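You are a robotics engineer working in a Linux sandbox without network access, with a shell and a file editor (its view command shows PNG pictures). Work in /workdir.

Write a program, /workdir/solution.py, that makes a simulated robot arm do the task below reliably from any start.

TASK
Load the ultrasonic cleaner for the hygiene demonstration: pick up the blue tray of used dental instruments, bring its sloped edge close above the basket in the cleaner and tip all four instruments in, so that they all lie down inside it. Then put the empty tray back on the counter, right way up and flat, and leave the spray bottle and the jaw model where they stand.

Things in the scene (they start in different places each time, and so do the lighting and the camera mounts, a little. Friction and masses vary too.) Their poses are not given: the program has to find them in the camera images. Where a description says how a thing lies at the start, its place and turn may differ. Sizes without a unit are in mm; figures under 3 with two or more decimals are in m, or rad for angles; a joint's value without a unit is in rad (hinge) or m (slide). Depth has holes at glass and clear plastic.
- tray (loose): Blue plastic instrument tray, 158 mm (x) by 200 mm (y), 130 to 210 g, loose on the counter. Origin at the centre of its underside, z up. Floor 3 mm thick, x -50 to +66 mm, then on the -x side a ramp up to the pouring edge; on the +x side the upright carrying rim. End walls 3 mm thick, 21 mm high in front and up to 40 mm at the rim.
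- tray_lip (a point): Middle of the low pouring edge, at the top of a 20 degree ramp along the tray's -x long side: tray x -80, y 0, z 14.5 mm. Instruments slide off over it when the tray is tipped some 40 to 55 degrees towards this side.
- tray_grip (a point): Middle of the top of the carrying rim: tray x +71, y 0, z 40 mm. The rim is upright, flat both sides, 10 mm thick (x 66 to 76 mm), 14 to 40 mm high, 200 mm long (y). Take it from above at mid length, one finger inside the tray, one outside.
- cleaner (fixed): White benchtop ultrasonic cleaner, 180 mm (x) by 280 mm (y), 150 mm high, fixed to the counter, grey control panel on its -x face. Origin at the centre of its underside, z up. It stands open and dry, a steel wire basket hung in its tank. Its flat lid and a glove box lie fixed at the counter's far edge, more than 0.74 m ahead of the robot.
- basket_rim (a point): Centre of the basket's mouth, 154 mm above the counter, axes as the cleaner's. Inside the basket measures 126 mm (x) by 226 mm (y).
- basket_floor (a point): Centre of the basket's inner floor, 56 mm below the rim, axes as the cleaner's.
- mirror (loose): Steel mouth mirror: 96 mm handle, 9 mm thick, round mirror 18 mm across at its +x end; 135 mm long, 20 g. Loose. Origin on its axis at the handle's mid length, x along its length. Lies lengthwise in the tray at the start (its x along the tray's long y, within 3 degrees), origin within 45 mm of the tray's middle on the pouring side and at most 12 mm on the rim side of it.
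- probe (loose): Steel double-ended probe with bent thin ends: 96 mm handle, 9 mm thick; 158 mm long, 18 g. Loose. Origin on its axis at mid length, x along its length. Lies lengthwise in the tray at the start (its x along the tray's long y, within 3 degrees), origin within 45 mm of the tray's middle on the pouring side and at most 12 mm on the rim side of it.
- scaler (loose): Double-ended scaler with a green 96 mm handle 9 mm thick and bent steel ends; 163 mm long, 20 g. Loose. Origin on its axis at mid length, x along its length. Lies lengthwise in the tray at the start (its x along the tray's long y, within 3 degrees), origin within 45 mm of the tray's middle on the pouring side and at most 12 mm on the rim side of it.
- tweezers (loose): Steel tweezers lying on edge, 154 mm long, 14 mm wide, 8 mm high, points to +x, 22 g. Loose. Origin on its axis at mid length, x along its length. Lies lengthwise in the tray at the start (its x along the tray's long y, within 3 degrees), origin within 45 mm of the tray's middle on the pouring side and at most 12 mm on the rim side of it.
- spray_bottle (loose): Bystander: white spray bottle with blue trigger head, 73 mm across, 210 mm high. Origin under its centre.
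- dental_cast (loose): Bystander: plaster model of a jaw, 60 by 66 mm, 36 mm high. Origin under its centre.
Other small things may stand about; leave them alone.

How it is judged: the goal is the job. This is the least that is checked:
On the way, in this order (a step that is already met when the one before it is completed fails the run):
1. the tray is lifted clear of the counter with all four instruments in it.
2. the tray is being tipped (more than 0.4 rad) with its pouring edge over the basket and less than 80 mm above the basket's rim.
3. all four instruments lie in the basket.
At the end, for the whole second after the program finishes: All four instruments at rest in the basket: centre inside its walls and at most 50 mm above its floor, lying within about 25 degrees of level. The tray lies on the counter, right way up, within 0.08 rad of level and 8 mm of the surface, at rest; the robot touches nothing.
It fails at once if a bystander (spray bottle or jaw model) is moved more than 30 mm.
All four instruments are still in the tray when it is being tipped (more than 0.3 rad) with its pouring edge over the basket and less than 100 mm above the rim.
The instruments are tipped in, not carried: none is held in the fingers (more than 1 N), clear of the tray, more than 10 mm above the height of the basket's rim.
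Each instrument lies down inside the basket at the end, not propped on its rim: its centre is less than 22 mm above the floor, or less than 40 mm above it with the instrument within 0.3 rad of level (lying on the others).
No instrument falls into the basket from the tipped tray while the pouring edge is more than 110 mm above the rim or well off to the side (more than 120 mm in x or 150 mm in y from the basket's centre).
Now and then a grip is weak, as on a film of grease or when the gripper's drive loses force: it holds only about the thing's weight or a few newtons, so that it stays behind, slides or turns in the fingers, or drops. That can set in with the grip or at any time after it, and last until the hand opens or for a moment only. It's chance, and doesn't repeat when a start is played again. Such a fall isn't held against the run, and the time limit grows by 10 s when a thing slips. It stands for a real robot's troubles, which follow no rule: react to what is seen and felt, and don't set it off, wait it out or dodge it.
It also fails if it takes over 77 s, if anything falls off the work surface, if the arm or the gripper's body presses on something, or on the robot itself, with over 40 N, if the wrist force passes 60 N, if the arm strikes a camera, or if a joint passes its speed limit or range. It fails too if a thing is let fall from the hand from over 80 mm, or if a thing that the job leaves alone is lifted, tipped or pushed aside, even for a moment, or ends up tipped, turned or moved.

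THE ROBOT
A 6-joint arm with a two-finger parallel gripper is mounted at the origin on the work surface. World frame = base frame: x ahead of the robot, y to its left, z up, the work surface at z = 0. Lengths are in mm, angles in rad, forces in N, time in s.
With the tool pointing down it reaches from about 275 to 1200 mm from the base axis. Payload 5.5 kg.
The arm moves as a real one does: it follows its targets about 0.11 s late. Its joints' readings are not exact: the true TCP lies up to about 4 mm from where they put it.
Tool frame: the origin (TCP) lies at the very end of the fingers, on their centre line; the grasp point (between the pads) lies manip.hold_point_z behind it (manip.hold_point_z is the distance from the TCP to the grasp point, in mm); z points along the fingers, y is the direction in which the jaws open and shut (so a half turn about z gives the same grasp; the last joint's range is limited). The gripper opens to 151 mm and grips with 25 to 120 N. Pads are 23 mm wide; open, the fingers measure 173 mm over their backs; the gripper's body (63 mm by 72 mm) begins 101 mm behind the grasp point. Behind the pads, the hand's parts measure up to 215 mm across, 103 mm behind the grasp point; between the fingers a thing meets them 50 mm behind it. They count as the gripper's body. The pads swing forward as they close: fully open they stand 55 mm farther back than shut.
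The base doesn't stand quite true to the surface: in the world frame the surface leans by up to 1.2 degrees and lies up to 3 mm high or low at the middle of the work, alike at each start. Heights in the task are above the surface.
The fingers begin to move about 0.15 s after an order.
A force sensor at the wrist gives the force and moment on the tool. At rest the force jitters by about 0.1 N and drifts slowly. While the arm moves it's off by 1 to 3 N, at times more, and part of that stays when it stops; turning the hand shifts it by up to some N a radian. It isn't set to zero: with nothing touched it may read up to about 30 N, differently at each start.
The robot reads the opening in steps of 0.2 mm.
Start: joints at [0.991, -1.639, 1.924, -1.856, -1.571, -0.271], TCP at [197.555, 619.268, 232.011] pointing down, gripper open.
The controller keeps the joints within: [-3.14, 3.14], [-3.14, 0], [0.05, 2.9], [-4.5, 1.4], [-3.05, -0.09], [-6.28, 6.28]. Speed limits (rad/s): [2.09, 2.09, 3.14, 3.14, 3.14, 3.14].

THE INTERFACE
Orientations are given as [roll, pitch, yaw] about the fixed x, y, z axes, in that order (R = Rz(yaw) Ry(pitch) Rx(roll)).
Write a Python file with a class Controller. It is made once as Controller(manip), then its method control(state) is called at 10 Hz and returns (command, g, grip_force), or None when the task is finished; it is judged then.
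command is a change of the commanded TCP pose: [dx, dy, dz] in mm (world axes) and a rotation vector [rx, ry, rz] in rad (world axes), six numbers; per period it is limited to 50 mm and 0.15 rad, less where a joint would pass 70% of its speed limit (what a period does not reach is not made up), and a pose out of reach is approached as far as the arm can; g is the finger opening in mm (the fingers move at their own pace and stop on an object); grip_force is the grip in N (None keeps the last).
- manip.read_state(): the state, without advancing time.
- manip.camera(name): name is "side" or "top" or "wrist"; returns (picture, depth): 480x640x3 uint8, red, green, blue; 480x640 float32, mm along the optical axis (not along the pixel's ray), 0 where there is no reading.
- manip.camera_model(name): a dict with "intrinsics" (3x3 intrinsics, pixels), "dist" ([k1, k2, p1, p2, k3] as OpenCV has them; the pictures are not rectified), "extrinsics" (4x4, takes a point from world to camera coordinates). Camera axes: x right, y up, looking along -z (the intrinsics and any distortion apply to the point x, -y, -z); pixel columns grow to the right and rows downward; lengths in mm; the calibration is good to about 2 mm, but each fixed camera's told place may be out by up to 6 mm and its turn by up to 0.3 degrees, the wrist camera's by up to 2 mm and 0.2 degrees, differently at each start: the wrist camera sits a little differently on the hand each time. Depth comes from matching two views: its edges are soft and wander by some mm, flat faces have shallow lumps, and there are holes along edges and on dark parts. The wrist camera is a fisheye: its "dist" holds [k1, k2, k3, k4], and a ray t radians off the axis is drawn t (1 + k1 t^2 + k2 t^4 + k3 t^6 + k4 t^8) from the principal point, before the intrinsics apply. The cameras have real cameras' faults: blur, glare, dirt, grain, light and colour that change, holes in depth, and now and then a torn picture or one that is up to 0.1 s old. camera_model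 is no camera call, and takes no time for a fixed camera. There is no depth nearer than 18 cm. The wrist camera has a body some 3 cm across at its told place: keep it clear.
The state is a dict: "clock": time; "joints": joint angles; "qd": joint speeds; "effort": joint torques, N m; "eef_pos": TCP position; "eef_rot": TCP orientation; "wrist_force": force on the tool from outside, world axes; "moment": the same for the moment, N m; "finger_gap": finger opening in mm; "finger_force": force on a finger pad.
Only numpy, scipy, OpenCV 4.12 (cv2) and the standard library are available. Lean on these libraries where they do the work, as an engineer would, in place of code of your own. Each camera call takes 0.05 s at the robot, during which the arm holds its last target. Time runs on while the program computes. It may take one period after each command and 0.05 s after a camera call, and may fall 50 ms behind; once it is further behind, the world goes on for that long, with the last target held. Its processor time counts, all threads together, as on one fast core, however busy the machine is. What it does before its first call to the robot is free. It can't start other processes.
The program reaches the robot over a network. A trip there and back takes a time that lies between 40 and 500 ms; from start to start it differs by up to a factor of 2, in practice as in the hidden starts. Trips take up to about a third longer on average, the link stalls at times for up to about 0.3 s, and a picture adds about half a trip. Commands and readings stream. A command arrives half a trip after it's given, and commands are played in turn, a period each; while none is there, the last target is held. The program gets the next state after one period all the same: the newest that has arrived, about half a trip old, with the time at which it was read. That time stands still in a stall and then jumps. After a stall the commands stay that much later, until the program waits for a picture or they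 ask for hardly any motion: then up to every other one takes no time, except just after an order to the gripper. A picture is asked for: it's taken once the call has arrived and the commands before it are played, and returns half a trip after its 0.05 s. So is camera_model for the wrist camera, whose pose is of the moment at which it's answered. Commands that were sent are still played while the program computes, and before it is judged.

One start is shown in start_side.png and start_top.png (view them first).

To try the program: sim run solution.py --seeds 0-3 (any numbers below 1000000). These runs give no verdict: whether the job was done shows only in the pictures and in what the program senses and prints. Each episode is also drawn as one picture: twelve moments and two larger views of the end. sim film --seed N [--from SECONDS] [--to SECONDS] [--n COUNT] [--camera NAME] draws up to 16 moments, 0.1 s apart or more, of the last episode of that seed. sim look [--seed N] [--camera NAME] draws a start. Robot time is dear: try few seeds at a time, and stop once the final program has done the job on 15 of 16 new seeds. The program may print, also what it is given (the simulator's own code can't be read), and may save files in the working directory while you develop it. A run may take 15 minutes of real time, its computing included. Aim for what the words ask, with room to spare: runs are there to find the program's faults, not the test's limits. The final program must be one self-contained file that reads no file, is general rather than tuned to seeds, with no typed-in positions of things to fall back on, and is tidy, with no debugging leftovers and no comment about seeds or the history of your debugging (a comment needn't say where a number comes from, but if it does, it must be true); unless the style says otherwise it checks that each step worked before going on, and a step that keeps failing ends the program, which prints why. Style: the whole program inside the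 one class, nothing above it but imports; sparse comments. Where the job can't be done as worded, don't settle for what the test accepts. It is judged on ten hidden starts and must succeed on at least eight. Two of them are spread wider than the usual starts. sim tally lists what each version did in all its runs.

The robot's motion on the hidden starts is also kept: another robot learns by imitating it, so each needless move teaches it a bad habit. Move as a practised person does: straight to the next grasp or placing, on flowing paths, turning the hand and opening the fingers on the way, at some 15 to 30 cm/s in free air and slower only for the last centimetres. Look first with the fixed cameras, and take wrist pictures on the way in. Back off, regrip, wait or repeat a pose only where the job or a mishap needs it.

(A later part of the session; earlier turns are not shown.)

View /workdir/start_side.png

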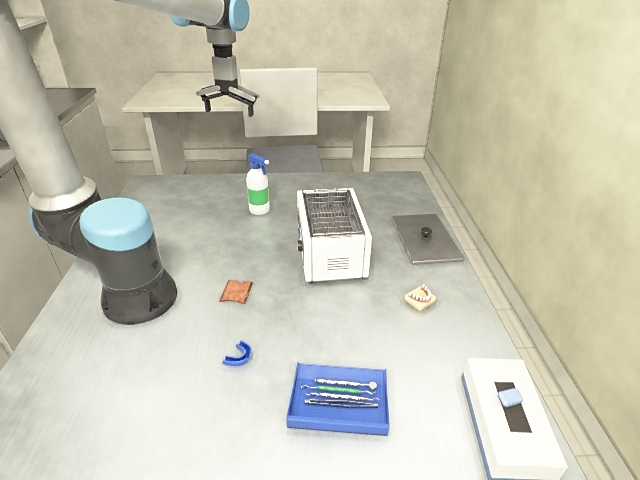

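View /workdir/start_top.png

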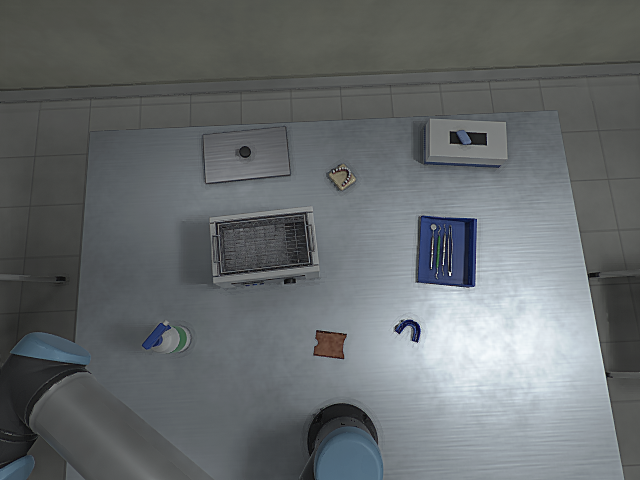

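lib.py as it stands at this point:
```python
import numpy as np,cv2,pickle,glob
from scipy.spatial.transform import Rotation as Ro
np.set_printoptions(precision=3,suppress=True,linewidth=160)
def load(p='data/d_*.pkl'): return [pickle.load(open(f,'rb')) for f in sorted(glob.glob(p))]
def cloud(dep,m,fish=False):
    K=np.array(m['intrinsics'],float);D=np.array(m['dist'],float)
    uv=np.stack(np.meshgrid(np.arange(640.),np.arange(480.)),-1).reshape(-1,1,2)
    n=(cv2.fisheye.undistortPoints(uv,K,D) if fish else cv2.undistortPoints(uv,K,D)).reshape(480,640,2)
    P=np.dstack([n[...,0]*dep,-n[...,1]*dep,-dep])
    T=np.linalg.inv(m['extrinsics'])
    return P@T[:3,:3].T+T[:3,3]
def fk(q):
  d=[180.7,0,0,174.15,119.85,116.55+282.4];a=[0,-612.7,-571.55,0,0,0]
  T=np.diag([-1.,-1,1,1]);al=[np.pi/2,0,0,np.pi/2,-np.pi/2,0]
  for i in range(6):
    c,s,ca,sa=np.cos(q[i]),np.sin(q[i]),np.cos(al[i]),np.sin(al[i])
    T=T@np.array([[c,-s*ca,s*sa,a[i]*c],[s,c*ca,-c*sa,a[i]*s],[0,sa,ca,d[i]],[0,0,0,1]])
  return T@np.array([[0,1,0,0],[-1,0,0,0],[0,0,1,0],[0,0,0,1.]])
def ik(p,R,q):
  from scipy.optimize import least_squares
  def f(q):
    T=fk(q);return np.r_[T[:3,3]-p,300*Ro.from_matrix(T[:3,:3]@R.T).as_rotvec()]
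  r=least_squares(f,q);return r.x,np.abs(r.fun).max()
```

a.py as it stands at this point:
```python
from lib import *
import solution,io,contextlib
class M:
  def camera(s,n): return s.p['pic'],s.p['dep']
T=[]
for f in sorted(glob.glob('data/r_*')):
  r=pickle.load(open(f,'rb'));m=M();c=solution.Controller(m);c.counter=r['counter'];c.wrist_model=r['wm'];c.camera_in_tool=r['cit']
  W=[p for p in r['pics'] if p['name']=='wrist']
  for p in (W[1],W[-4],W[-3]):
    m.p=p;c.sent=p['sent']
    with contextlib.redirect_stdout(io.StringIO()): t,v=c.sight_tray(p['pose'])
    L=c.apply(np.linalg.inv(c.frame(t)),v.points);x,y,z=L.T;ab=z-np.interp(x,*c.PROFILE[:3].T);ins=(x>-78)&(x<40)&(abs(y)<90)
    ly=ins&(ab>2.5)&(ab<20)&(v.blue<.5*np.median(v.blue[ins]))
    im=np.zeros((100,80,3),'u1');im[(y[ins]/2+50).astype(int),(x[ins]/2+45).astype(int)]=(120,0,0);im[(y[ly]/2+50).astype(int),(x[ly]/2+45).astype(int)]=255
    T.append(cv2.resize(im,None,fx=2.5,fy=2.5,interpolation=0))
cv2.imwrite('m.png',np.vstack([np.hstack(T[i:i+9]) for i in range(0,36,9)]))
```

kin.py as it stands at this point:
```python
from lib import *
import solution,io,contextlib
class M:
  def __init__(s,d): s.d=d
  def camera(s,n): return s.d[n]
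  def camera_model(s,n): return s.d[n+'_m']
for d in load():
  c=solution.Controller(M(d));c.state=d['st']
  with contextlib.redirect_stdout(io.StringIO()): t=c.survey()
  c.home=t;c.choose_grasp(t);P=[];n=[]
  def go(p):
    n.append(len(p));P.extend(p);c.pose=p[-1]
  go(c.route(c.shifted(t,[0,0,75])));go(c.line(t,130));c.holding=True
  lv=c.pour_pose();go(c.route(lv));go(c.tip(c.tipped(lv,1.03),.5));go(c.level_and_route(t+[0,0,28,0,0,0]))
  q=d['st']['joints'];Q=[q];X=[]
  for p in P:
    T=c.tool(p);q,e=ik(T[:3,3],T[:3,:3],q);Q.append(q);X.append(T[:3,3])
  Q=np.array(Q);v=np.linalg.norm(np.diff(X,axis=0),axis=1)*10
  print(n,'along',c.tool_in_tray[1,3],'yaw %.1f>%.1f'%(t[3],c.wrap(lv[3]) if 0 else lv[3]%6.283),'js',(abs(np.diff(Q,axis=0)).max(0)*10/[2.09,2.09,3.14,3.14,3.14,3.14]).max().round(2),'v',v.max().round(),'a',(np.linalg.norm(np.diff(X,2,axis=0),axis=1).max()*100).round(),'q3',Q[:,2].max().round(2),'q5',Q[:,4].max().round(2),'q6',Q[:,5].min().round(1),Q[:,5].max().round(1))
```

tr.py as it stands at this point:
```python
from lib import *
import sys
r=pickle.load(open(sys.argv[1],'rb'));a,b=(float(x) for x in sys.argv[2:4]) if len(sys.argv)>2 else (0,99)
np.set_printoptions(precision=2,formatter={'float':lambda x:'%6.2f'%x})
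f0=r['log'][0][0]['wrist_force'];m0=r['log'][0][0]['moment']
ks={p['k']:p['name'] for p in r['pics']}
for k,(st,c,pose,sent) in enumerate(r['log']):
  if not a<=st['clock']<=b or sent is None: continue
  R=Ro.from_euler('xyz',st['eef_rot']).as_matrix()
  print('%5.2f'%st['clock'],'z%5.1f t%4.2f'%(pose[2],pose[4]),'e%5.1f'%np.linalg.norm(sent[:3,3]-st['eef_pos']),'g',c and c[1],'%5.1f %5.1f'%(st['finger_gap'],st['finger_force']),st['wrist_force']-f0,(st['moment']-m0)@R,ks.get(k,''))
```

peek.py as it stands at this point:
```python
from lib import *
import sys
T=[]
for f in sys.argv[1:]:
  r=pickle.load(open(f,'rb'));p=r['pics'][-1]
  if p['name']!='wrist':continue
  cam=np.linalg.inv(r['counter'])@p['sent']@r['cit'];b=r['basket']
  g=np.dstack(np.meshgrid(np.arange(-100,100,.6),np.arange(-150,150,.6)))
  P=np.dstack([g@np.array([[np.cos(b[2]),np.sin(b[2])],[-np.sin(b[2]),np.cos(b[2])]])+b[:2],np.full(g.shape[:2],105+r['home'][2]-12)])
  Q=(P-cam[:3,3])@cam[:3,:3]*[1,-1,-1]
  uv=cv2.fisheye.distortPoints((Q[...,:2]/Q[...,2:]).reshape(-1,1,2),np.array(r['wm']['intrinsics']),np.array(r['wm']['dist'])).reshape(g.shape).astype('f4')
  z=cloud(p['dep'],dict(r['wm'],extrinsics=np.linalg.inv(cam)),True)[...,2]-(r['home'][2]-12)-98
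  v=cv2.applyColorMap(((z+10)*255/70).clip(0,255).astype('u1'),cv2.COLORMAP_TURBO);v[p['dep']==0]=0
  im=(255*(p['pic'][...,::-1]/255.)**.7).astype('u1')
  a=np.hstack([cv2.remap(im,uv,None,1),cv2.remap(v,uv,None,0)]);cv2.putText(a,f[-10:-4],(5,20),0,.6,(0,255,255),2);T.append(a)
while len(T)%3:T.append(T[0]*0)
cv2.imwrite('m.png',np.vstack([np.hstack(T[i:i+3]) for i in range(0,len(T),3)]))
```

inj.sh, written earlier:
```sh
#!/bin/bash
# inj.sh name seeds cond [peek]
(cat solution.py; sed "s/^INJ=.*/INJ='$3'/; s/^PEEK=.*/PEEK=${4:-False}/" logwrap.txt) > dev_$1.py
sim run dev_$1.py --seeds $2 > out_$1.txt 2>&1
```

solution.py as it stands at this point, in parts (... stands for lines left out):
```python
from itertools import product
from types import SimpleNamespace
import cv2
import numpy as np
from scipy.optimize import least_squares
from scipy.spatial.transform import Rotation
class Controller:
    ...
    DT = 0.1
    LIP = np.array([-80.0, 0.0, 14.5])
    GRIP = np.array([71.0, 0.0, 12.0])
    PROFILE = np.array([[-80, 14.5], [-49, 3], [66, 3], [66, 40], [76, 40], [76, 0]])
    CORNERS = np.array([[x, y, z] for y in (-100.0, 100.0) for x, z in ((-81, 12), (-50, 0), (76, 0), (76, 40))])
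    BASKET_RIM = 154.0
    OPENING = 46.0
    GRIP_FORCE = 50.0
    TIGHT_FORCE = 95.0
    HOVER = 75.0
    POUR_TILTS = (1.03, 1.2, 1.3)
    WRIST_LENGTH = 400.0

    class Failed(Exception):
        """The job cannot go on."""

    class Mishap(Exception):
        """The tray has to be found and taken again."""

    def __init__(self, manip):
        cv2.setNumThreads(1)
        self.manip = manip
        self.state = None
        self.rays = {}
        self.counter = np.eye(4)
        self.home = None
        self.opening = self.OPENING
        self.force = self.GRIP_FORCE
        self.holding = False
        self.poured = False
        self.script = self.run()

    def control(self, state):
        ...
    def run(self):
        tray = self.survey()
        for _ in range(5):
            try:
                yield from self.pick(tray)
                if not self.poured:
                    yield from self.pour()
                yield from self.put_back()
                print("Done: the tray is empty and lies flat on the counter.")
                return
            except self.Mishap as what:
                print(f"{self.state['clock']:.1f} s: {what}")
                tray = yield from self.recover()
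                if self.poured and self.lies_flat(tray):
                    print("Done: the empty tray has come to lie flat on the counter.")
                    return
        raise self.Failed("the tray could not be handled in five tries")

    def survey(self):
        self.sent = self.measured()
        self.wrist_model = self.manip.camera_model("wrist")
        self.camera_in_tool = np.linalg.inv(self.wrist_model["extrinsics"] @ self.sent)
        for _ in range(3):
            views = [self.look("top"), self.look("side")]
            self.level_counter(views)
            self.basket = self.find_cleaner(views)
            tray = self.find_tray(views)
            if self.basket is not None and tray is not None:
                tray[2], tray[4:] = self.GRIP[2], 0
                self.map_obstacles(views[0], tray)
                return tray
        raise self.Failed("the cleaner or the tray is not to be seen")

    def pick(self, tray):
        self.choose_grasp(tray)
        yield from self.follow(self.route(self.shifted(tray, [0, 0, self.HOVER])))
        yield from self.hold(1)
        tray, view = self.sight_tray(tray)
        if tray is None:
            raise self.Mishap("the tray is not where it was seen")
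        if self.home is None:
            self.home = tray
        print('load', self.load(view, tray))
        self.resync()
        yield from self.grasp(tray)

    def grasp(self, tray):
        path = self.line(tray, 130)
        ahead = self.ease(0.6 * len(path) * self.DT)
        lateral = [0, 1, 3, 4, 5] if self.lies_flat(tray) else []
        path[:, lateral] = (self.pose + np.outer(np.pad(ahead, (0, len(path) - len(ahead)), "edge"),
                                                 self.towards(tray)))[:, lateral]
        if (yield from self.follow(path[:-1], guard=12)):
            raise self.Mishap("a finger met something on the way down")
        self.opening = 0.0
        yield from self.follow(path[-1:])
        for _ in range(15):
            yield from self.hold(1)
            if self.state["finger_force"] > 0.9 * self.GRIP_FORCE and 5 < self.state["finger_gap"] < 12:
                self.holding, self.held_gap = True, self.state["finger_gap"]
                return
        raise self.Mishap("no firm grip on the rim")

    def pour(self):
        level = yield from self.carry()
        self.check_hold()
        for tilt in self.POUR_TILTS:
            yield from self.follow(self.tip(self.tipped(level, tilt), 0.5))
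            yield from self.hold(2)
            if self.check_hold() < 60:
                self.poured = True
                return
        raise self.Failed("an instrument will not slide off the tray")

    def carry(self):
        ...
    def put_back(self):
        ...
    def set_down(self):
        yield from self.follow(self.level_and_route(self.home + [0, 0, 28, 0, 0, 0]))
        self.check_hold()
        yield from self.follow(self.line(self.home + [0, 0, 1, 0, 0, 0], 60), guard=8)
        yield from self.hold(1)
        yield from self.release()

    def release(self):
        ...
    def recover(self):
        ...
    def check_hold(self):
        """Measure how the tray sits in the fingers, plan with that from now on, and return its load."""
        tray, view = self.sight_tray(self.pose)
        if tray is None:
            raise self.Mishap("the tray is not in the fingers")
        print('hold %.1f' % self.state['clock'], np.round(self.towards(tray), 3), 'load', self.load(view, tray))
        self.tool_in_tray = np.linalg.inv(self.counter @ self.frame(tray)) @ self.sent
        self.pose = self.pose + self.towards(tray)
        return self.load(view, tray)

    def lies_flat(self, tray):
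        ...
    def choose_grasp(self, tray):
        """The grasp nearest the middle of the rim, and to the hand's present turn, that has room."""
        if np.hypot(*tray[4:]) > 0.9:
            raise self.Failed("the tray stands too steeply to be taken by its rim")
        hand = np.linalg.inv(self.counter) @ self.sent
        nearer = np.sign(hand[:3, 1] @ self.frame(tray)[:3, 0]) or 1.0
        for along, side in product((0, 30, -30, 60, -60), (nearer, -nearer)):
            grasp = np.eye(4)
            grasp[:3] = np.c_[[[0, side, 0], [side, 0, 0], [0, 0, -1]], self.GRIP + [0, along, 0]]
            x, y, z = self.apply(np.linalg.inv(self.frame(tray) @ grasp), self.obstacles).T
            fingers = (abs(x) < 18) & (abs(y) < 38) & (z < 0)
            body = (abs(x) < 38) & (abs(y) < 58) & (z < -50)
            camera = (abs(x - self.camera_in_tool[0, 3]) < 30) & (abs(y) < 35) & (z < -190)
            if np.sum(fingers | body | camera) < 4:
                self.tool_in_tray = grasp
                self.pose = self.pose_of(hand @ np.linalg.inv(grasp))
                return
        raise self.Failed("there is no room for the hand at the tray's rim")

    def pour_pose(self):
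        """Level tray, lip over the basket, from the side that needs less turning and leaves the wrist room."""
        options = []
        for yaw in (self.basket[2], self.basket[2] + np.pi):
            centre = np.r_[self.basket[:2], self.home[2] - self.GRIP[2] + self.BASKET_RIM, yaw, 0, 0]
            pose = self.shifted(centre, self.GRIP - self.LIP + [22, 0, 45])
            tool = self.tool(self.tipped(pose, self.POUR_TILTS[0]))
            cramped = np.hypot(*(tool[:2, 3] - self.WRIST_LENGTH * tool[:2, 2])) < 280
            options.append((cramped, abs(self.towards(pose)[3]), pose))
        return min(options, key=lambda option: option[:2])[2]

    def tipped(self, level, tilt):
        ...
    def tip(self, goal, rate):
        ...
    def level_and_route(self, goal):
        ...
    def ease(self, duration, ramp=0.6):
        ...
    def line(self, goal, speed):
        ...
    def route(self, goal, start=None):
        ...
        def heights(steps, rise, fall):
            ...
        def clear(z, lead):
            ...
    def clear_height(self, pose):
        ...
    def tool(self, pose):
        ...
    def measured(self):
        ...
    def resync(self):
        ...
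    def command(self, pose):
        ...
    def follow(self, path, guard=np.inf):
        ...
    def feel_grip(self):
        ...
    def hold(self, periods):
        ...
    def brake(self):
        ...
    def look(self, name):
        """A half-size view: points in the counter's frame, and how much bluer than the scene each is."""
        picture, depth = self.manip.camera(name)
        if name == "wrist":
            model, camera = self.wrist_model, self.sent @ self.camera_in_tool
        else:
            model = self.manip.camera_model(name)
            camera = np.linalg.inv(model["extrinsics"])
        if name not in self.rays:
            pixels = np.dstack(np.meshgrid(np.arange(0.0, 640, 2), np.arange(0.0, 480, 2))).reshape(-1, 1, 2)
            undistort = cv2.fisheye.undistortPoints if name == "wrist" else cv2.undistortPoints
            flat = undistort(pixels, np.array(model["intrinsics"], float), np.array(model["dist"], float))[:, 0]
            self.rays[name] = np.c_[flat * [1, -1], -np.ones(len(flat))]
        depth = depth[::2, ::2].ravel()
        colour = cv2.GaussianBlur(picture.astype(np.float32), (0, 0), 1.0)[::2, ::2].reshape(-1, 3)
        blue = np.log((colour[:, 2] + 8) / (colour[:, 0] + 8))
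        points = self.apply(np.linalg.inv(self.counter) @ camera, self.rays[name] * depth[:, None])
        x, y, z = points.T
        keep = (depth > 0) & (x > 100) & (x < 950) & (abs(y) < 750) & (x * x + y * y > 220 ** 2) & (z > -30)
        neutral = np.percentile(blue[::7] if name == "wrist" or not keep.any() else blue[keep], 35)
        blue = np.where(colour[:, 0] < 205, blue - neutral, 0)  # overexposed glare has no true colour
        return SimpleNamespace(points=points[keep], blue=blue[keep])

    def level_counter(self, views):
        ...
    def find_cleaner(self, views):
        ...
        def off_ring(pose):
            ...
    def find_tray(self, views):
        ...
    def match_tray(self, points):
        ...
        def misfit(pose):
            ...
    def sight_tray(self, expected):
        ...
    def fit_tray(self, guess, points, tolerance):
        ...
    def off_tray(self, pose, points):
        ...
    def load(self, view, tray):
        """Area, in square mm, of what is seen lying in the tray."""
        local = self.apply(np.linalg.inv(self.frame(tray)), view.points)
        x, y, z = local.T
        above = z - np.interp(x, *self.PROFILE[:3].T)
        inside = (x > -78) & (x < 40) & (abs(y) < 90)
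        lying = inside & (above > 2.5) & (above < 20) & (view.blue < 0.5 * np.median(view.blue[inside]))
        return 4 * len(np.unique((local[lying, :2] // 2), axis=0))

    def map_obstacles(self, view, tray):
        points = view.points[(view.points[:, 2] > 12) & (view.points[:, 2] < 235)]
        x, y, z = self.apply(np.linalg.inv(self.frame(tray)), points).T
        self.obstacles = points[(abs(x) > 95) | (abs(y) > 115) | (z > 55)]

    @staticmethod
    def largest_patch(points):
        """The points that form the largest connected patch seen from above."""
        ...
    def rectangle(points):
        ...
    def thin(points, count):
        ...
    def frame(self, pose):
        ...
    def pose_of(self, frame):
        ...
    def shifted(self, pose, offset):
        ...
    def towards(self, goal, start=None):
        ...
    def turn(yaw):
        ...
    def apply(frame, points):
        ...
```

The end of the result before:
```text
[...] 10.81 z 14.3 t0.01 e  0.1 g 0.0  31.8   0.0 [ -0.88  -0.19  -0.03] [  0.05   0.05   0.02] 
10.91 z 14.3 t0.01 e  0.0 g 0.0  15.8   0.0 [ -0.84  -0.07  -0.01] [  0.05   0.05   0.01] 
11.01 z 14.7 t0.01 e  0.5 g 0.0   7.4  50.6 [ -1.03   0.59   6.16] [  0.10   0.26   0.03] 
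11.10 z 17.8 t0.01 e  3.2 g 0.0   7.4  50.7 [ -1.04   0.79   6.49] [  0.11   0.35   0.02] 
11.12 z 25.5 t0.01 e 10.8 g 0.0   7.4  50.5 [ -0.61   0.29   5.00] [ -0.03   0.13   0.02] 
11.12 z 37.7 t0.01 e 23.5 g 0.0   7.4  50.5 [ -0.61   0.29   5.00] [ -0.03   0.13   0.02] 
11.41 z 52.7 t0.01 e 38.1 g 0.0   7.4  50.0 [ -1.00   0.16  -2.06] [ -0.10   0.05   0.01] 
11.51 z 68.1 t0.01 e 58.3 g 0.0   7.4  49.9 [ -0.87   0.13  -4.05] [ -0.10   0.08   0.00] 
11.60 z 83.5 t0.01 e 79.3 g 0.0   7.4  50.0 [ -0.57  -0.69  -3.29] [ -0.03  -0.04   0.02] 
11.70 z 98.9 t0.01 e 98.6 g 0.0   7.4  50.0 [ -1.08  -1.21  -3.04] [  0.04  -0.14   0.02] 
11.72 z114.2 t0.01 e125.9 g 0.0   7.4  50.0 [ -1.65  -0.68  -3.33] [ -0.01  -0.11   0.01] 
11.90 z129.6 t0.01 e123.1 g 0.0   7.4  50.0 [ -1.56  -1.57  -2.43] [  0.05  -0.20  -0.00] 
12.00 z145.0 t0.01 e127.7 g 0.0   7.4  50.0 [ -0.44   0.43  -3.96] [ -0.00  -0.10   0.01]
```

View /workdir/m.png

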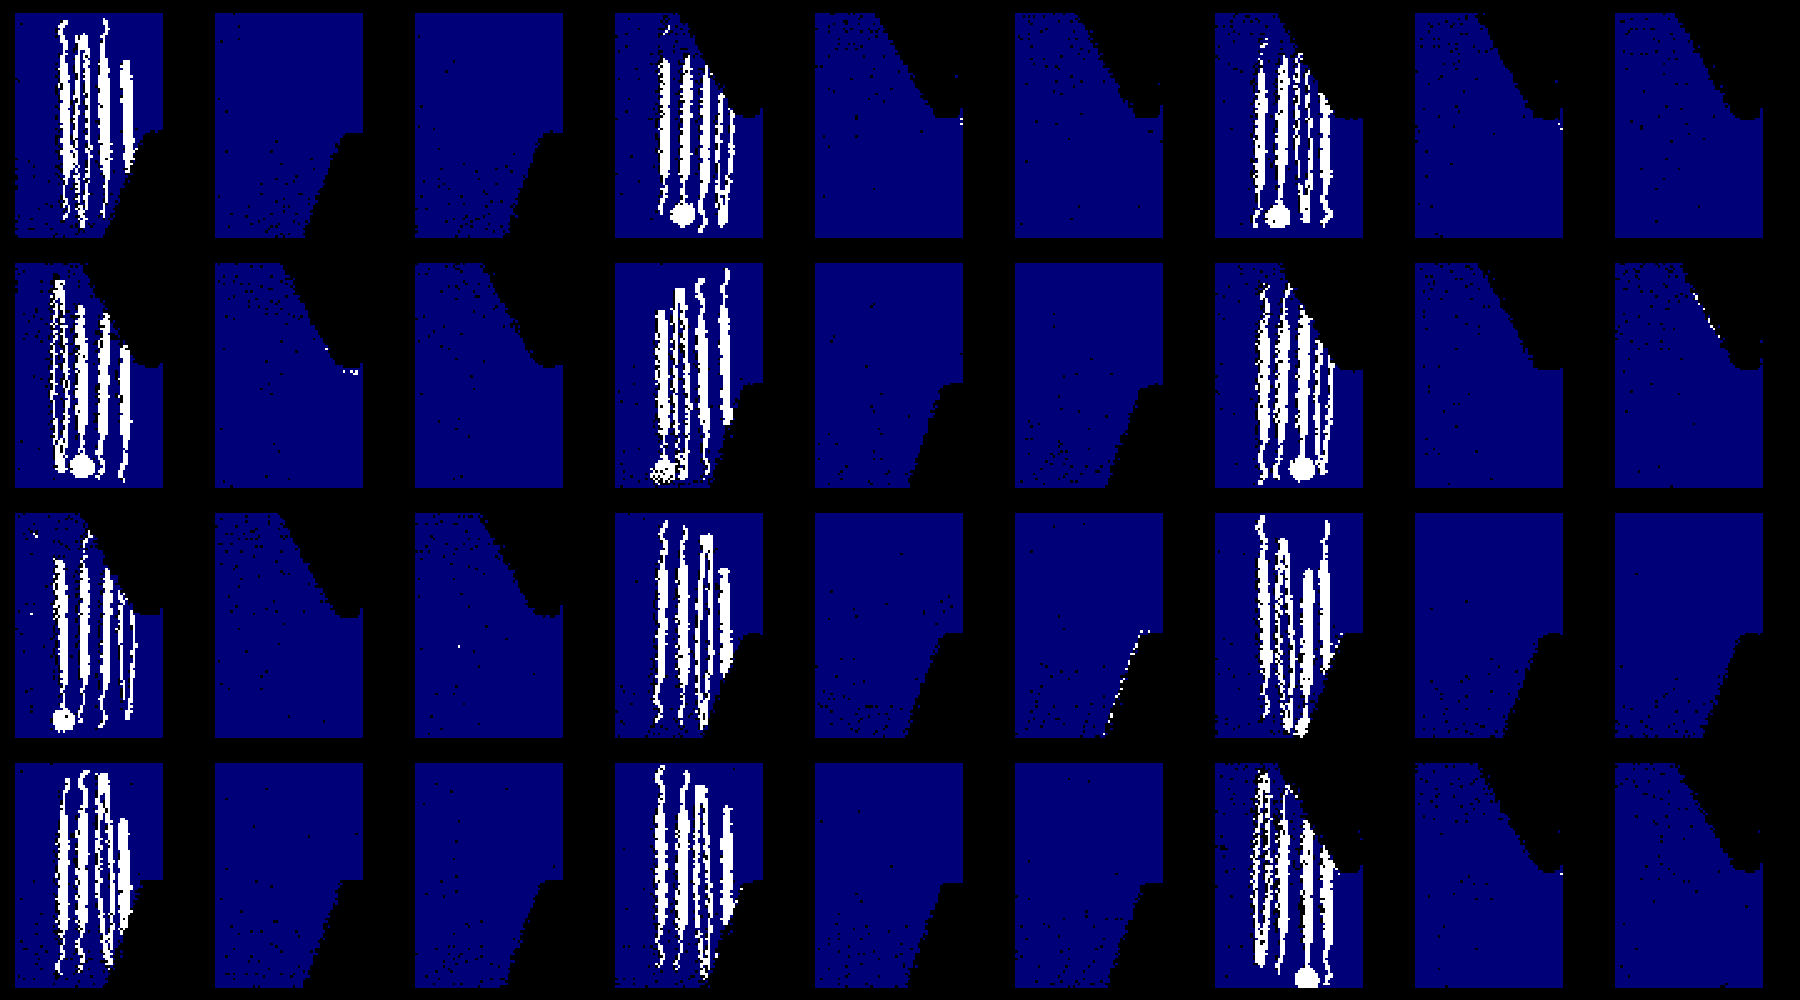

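```bash
cd /workdir; python3 - <<'E'
import re
s=open('solution.py').read()
def rep(a,b):
    global s
    assert a in s,a
    s=s.replace(a,b)
s=re.sub(r"\n *print\('(load|hold|cleaner|tray|sight).*","",s)
rep("    WRIST_LENGTH = 400.0\n","    EMPTY_LOAD = 180.0\n    WRIST_LENGTH = 400.0\n")
rep("""        self.poured = False
""","""        self.tipping = False
        self.poured = False
        self.propped = False
""")
rep("""                print("Done: the tray is empty and lies flat on the counter.")
                return
""","""                break
""")
rep("""                    print("Done: the empty tray has come to lie flat on the counter.")
                    return
        raise self.Failed("the tray could not be handled in five tries")
""","""                    break
        else:
            raise self.Failed("the tray could not be handled in five tries")
        if self.propped:
            raise self.Failed("the tray is back, but an instrument stands up in the basket")
        print("Done: the tray is empty and lies flat on the counter.")
""")
rep("self.map_obstacles(views[0], tray)","self.map_obstacles(*views, tray)")
rep("""        if self.home is None:
            self.home = tray
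        self.resync()
""","""        load = self.load(view, tray)
        if self.home is None:
            self.home, self.full_load = tray, load
        elif self.tipping:
            self.poured = load < self.EMPTY_LOAD
        elif load < 0.8 * self.full_load:
            raise self.Failed("instruments have fallen out of the tray")
""")
rep("""        path = self.line(tray, 130)
        ahead = self.ease(0.6 * len(path) * self.DT)
        lateral = [0, 1, 3, 4, 5] if self.lies_flat(tray) else []
        path[:, lateral] = (self.pose + np.outer(np.pad(ahead, (0, len(path) - len(ahead)), "edge"),
                                                 self.towards(tray)))[:, lateral]
""","""        path = self.line(tray, 130)
        if self.lies_flat(tray):  # line up before the fingers reach the rim
            early = self.ease(0.6 * len(path) * self.DT)
            early = np.pad(early, (0, len(path) - len(early)), "edge")
            path[:, :2] = self.pose[:2] + np.outer(early, tray[:2] - self.pose[:2])
""")
rep("""        self.check_hold()
        for tilt in""","""        self.check_hold()
        self.tipping = True
        for tilt in""")
rep("""            if self.check_hold() < 60:
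                self.poured = True
""","""            view = self.check_hold()
            if self.load(view, self.pose) < self.EMPTY_LOAD:
                self.poured, self.propped = True, self.sticks_up(view)
""")
rep("""        \"\"\"Measure how the tray sits in the fingers, plan with that from now on, and return its load.\"\"\"
        tray, view = self.sight_tray(self.pose)
        if tray is None:
            raise self.Mishap("the tray is not in the fingers")
        self.tool_in_tray = np.linalg.inv(self.counter @ self.frame(tray)) @ self.sent
        self.pose = self.pose + self.towards(tray)
        return self.load(view, tray)
""","""        \"\"\"Measure how the tray sits in the fingers and plan with that from now on.\"\"\"
        tray, view = self.sight_tray(self.pose)
        self.feel_grip()
        if tray is None and self.force == self.TIGHT_FORCE:
            tray = self.find_tray([view])
            if tray is None:
                raise self.Failed("the tray has slipped and cannot be made out in the fingers")
        if tray is not None:
            self.tool_in_tray = np.linalg.inv(self.counter @ self.frame(tray)) @ self.sent
            self.pose = self.pose + self.towards(tray)
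        return view
""")
rep("0, 0, 0], 60), guard=8)","0, 0, 0], 50), guard=10)")
rep("if np.hypot(*tray[4:]) > 0.9:","if np.hypot(*tray[4:]) > 0.9 or tray[4] > 0.3:")
rep("""            options.append((cramped, abs(self.towards(pose)[3]), pose))
        return min(options, key=lambda option: option[:2])[2]
""","""            blocked = self.clear_height(pose) > pose[2] + 20
            options.append(((blocked, cramped, abs(self.towards(pose)[3])), pose))
        return min(options, key=lambda option: option[0])[1]
""")
rep("from the side that needs less turning and leaves the wrist room","from the side that has room and needs less turning")
rep("/ 270,","/ 255,");rep("/ 210 +","/ 195 +")
rep("""        if name == "wrist":
            model, camera""","""        if name == "wrist":
            self.resync()
            model, camera""")
rep("view.blue < 0.5 * np.median(view.blue[inside]))","view.blue < max(0.5 * np.median(view.blue[inside]), 0.1))")
rep("""    def map_obstacles(self, view, tray):
        points = view.points[(view.points[:, 2] > 12) & (view.points[:, 2] < 235)]
""","""    def sticks_up(self, view):
        \"\"\"Whether something other than the tray is seen high up in the basket's mouth.\"\"\"
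        x, y = ((view.points[:, :2] - self.basket[:2]) @ self.turn(self.basket[2])).T
        high = view.points[(abs(x) < 48) & (abs(y) < 98) & (abs(view.points[:, 2] - self.BASKET_RIM) < 14)]
        print('up', np.sum(self.off_tray(self.pose, high) > 8))
        return np.sum(self.off_tray(self.pose, high) > 8) > 60

    def map_obstacles(self, top, side, tray):
        points = np.vstack([top.points[top.points[:, 2] > 12], side.points[side.points[:, 2] > 175]])
        points = points[points[:, 2] < 230]
""")
open('solution.py','w').write(s)
s=open('logwrap.txt').read()
s=s.replace("s.inj=6;","s.inj=12;").replace("(r[0],13.,r[2])","(r[0],11.5 if s.inj>7 else 15.,r[2])")
open('logwrap.txt','w').write(s)
E
cat > a.py <<'E'
from lib import *
import solution,io,contextlib
class M:
  def camera(s,n): return s.p['pic'],s.p['dep']
  def read_state(s): return s.p['st']
for f in sorted(glob.glob('data/r_*')):
  r=pickle.load(open(f,'rb'));m=M();c=solution.Controller(m);c.counter=r['counter'];c.wrist_model=r['wm'];c.camera_in_tool=r['cit'];c.basket=r['basket']
  p=[p for p in r['pics'] if p['name']=='wrist'][-4]
  m.p=p;c.sent=p['sent'];c.pose,v=c.sight_tray(p['pose']);c.sticks_up(v)
E
python3 a.py | xargs; python3 kin.py | awk '{print $7,$9,$11,$13}' | paste - - - -; mv data/r_* old/
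./inj.sh a 116 'True' True & ./inj.sh b 117 'p[4]<-0.55' True & ./inj.sh c 118 's.poured and p[4]>-0.1 and d<260' & ./inj.sh d 119 's.poured and p[4]>-0.75' & wait; cat out_[a-d].txt | cut -c1-200
```

```text
up 41 up 42 up 45 up 33 up 50 up 49 up 40 up 43 up 41 up 47 up 36 up 50
0.0 0.9>6.1 0.42 325.0	0.0 -1.9>3.2 0.37 321.0	0.0 -0.5>6.1 0.41 299.0	0.0 0.7>0.2 0.4 316.0
0.0 0.9>6.2 0.42 317.0	0.0 -2.7>3.1 0.32 301.0	0.0 -1.8>3.0 0.39 319.0	0.0 -2.7>3.3 0.33 315.0
0.0 1.2>6.2 0.44 315.0	0.0 -2.0>3.2 0.41 326.0	0.0 2.2>3.3 0.38 317.0	0.0 3.0>2.9 0.33 302.0
0.0 0.2>6.3 0.42 303.0	0.0 -1.5>6.3 0.36 330.0	0.0 -1.9>3.0 0.41 333.0	0.0 -2.1>3.3 0.37 323.0
0.0 -2.2>3.1 0.34 308.0	0.0 -0.5>6.2 0.33 328.0	0.0 1.1>0.0 0.43 322.0	0.0 2.1>3.2 0.34 319.0
0.0 2.2>2.9 0.32 324.0	0.0 -2.5>3.2 0.34 323.0	0.0 1.1>0.2 0.41 328.0	0.0 -2.7>3.2 0.36 339.0
0.0 -1.7>3.4 0.4 308.0	0.0 1.5>6.2 0.45 330.0	0.0 -1.2>6.1 0.42 323.0	0.0 1.1>6.1 0.41 324.0
seed 116: ran (29.67 s, 0.06 s of it while the program computed)
  peaks (forces smoothed over 0.04 s; joint_speed as a share of its limit): {'wrist_N': 12.42, 'joint_speed': 0.4}
  printed:
    INJECT 6.675 [ 499.476 -326.731   13.05    -1.64    -0.002   -0.002]
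    7.2 s: the tray is slipping
    8.6 s: the tray has slipped out of the fingers
    up 46
    Done: the tray is empty and lies flat on the counter.
    end 25.075
    /workdir/data/r_1799224037936316081.pkl
seed 116 drawn, picture: /workdir/pics/film_54_116.png
1 run
seed 117: ran (21.57 s)
  peaks (forces smoothed over 0.04 s; joint_speed as a share of its limit): {'wrist_N': 11.31, 'joint_speed': 0.45}
  printed:
    INJECT 10.1583 [705.079 178.613 265.428  -0.07   -0.596  -0.   ]
    10.5 s: the tray is slipping
    up 53
    Done: the tray is empty and lies flat on the counter.
    end 17.6083
    /workdir/data/r_1799224037666101328.pkl
seed 117 drawn, picture: /workdir/pics/film_55_117.png
1 run
seed 118: ran (19.22 s, 0.12 s of it while the program computed)
  peaks (forces smoothed over 0.04 s; joint_speed as a share of its limit): {'wrist_N': 11.19, 'joint_speed': 0.4}
  printed:
    up 53
    INJECT 14.1083 [592.305 121.954 166.215   0.6     0.002  -0.002]
    14.3 s: the tray is slipping
    15.9 s: the tray has slipped out of the fingers
    Done: the tray is empty and lies flat on the counter.
    end 17.6
    /workdir/data/r_1799224037990463960.pkl
seed 118 drawn, picture: /workdir/pics/film_53_118.png
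1 run
seed 119: ran (21.16 s, 0.11 s of it while the program computed)
  peaks (forces smoothed over 0.04 s; joint_speed as a share of its limit): {'wrist_N': 11.43, 'joint_speed': 0.4}
  printed:
    7.0 s: the tray is slipping
    up 26
    INJECT 16.7167 [700.578 212.29  284.066  -0.164  -0.731  -0.007]
    17.0 s: the tray is slipping
    18.3 s: the tray has slipped out of the fingers
    FAILED the tray stands too steeply to be taken by its rim
    end 19.4583
    /workdir/data/r_1799224037873452626.pkl
seed 119 drawn, picture: /workdir/pics/film_56_119.png
1 run
```

```bash
cd /workdir; python3 tr.py data/r_*452626.pkl 6.3 7.6; python3 tr.py data/r_*316081.pkl 6.5 13 | cut -c1-60;  python3 peek.py data/r_*316081.pkl data/r_*101328.pkl
cat > a.py <<'E'
from lib import *
import solution,io,contextlib
class M:
  def camera(s,n): return s.p['pic'],s.p['dep']
  def read_state(s): return s.p['st']
for f in sorted(glob.glob('old/r_*'))[-12:]:
  r=pickle.load(open(f,'rb'));m=M();c=solution.Controller(m);c.counter=r['counter'];c.wrist_model=r['wm'];c.camera_in_tool=r['cit'];c.basket=r['basket']
  p=[p for p in r['pics'] if p['name']=='wrist'][-4]
  m.p=p;c.sent=p['sent'];c.pose,v=c.sight_tray(p['pose'])
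  x, y = ((v.points[:, :2] - c.basket[:2]) @ c.turn(c.basket[2])).T
  h=v.points[(abs(x) < 48) & (abs(y) < 98) & (abs(v.points[:, 2] - 154) < 14)]
  L=c.apply(np.linalg.inv(c.frame(c.pose)),h);e=L[:,0]+80-(L[:,2]-14.5)*151/221
  print(len(h),np.percentile(e,[0,10,50,90,100]))
E
python3 a.py
```

View /workdir/pics/film_56_119.png

View /workdir/pics/film_53_118.png

View /workdir/m.png

```text
 6.36 z 14.9 t-0.00 e  0.6 g 0.0  45.9   0.0 [ -0.40  -1.25  -0.29] [  0.03  -0.01  -0.06] 
 6.45 z 14.9 t-0.00 e  0.1 g 0.0  34.4   0.0 [ -0.33  -1.35   0.41] [  0.03  -0.02  -0.06] 
 6.56 z 14.9 t-0.00 e  0.1 g 0.0  17.0   0.0 [ -0.49  -1.48   0.52] [  0.03  -0.02  -0.06] 
 6.66 z 15.4 t-0.00 e  0.5 g 0.0   7.2  50.6 [ -0.79  -1.47   4.32] [  0.11  -0.16  -0.05] 
 6.76 z 19.2 t-0.00 e  3.9 g 0.0   7.2  50.8 [ -0.66  -1.59   5.62] [  0.08  -0.08  -0.05] 
 6.86 z 28.4 t-0.00 e 13.0 g 0.0   7.2  50.1 [  0.34  -2.12   1.04] [ -0.25   0.14  -0.05] 
 6.96 z 34.4 t-0.00 e 17.8 g 0.0   8.6  25.1 [ -1.01  -1.15  -2.68] [ -0.10   0.01  -0.06] 
 7.06 z 37.4 t-0.00 e 15.5 g 0.0   8.6  21.0 [ -0.97  -1.20  -2.38] [ -0.07  -0.03  -0.07] 
 7.16 z 38.3 t-0.00 e  8.8 g 0.0   8.6  16.6 [ -0.43  -1.85  -1.13] [ -0.06  -0.01  -0.06] 
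 7.25 z 38.4 t-0.00 e  4.0 g 0.0   4.1  73.1 [ -0.34  -1.31  -1.82] [ -0.03  -0.01  -0.06] 
 7.36 z 39.2 t-0.00 e  1.9 g 0.0   4.1  73.1 [ -0.93  -1.59  -1.66] [ -0.09  -0.01  -0.07] 
 7.46 z 40.6 t-0.00 e  2.6 g 0.0   4.1  73.1 [ -0.90  -1.61  -2.38] [ -0.11   0.01  -0.06] 
 7.56 z 42.0 t-0.00 e  3.6 g 0.0   4.1  73.1 [ -1.19  -1.50  -2.25] [ -0.10  -0.00  -0.07] 
 6.58 z 12.6 t-0.00 e  0.0 g 0.0  22.5   0.0 [ -1.25  -1.38 
 6.67 z 13.1 t-0.00 e  0.3 g 11.5   7.4  50.6 [ -3.17   1.23
 6.78 z 16.5 t-0.00 e  3.5 g 11.5   7.4  50.9 [ -1.96  -1.02
 6.88 z 24.9 t-0.00 e 11.8 g 11.5   7.4  50.9 [ -1.92  -0.73
 6.97 z 38.2 t-0.00 e 25.4 g 11.5   7.4  50.9 [ -1.75  -0.83
 7.08 z 54.6 t-0.00 e 43.2 g 15.0   7.4  50.2 [ -0.33  -2.52
 7.17 z 65.2 t-0.00 e 54.2 g 15.0  11.5   0.0 [ -1.13  -1.20
 7.28 z 70.5 t-0.00 e 56.5 g 15.0  11.5   0.0 [ -1.00  -1.65
 7.38 z 72.1 t-0.00 e 50.1 g 15.0  11.5   0.4 [ -1.56  -3.10
 7.47 z 71.7 t-0.00 e 36.2 g 15.0  11.5   0.3 [ -1.26  -3.62
 7.58 z 68.2 t-0.00 e 16.2 g 15.0  14.8   0.0 [ -1.32  -1.54
 7.67 z 60.9 t-0.00 e  4.4 g 15.0  15.1   0.0 [ -1.26  -1.42
 7.78 z 51.9 t-0.00 e 21.4 g 15.0  15.1   0.0 [ -1.63  -1.01
 7.88 z 44.6 t-0.00 e 32.3 g 0.0  15.1   0.0 [ -1.12  -1.25 
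 7.97 z 41.1 t-0.00 e 35.7 g 0.0  15.1   0.0 [ -1.24  -1.26 
 8.07 z 40.6 t-0.00 e 31.8 g 0.0  15.1   0.0 [ -0.98  -1.47 
 8.18 z 40.4 t-0.00 e 23.9 g 0.0  15.1   0.0 [ -1.00  -1.02 
 8.65 z 40.2 t-0.00 e  0.6 g 0.0   0.0   0.9 [ -1.66  -0.49 
 8.75 z 40.2 t-0.00 e  0.5 g 0.0   0.0   2.4 [ -2.24   0.27 
 8.85 z 40.2 t-0.00 e  0.4 g 46.0   0.0   3.5 [ -2.15   0.58
 8.95 z 40.2 t-0.00 e  0.5 g 46.0   0.0   4.0 [ -2.34   0.60
 9.05 z 40.2 t-0.00 e  0.4 g 46.0   0.0   4.0 [ -2.47   0.75
 9.15 z 40.2 t-0.00 e  0.4 g 46.0  12.9   0.0 [ -0.95  -1.43
 9.25 z 41.2 t-0.00 e  1.0 g 46.0  28.9   0.0 [ -1.12  -1.62
 9.35 z 49.0 t-0.00 e  8.9 g 46.0  44.7   0.0 [ -0.94  -1.57
 9.45 z 63.6 t-0.00 e 23.0 g 46.0  45.9   0.0 [ -0.69  -1.69
 9.55 z 78.1 t-0.00 e 33.7 g 46.0  45.9   0.0 [ -1.19  -1.94
 9.65 z 86.0 t-0.00 e 31.5 g 46.0  45.9   0.0 [ -2.16  -1.90
 9.75 z 87.0 t-0.00 e 18.6 g 46.0  45.9   0.0 [ -1.21  -1.15
 9.85 z 87.0 t-0.00 e  6.9 g 46.0  45.9   0.0 [ -0.49  -1.70
 9.95 z 87.0 t-0.00 e  1.3 g 46.0  45.9   0.0 [ -1.06  -0.98
10.05 z 87.0 t-0.00 e  0.2 g 46.0  45.9   0.0 [ -1.41  -1.36
10.15 z 87.0 t-0.00 e  0.3 g 46.0  45.9   0.0 [ -1.10  -1.09
10.63 z 87.1 t-0.00 e  2.0 g 46.0  45.9   0.0 [ -1.52  -1.40
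10.73 z 87.3 t-0.00 e  5.1 g 46.0  45.9   0.0 [ -1.06  -1.39
10.83 z 87.5 t0.00 e  7.4 g 46.0  45.9   0.0 [ -1.11  -1.52 
10.93 z 87.7 t0.00 e  6.8 g 46.0  45.9   0.0 [ -0.61  -1.61 
11.03 z 87.7 t0.00 e  3.9 g 46.0  45.9   0.0 [ -1.54  -1.34 
11.12 z 87.7 t0.00 e  1.6 g 46.0  45.9   0.0 [ -1.32  -1.23 
11.23 z 87.2 t0.00 e  0.5 g 46.0  45.9   0.0 [ -1.22  -1.04 
11.47 z 83.3 t0.00 e  4.3 g 46.0  45.9   0.0 [ -1.29  -1.78 
11.57 z 74.7 t0.00 e 12.8 g 46.0  45.9   0.0 [ -1.46  -1.58 
11.67 z 62.6 t0.00 e 23.0 g 46.0  45.9   0.0 [ -1.80  -1.79 
11.77 z 50.1 t0.00 e 29.9 g 46.0  45.9   0.0 [ -1.28  -1.27 
11.87 z 37.6 t0.00 e 32.7 g 46.0  45.9   0.0 [ -0.38  -1.23 
11.97 z 25.5 t0.00 e 32.8 g 46.0  45.9   0.0 [ -0.41  -1.55 
12.06 z 16.9 t0.00 e 30.1 g 46.0  45.9   0.0 [ -0.98  -1.48 
12.17 z 13.0 t0.00 e 20.6 g 46.0  45.9   0.0 [ -0.62  -1.23 
12.27 z 12.5 t0.00 e 10.4 g 0.0  45.9   0.0 [ -0.77  -2.09  
12.37 z 12.5 t0.00 e  3.5 g 0.0  45.9   0.0 [ -1.22  -1.89  
12.47 z 12.5 t0.00 e  0.7 g 0.0  45.9   0.0 [ -1.80  -1.40  
12.57 z 12.5 t0.00 e  0.1 g 0.0  33.0   0.0 [ -1.58  -1.51  
12.67 z 12.5 t0.00 e  0.0 g 0.0  17.0   0.0 [ -1.33  -1.56  
12.77 z 12.9 t0.00 e  0.6 g 0.0   7.4  50.6 [ -1.96  -1.24  
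12.86 z 16.4 t0.00 e  3.4 g 0.0   7.4  50.8 [ -1.89  -1.14  
12.97 z 24.8 t0.00 e 11.7 g 0.0   7.4  49.8 [ -0.63  -2.24  
41 [-2.19  -0.5   -0.133  0.567  1.068]
43 [-2.976 -1.074 -0.643 -0.183  0.363]
45 [-3.246 -2.803 -1.894 -1.03  -0.175]
33 [-0.472 -0.321  0.459  1.087  1.37 ]
58 [-4.466 -1.304 -0.66   0.372  0.924]
50 [-1.711 -1.251 -0.666 -0.113  0.951]
40 [-2.262 -1.642 -0.548  0.015  0.196]
43 [-1.823 -0.81  -0.371  0.147  0.359]
43 [-0.778 -0.391  0.096  0.471  1.305]
47 [-3.283 -0.971 -0.587  0.457  1.113]
45 [-1.52  -1.469 -0.665  0.111  0.48 ]
53 [-1.354 -1.039 -0.369  0.361  0.757]
```

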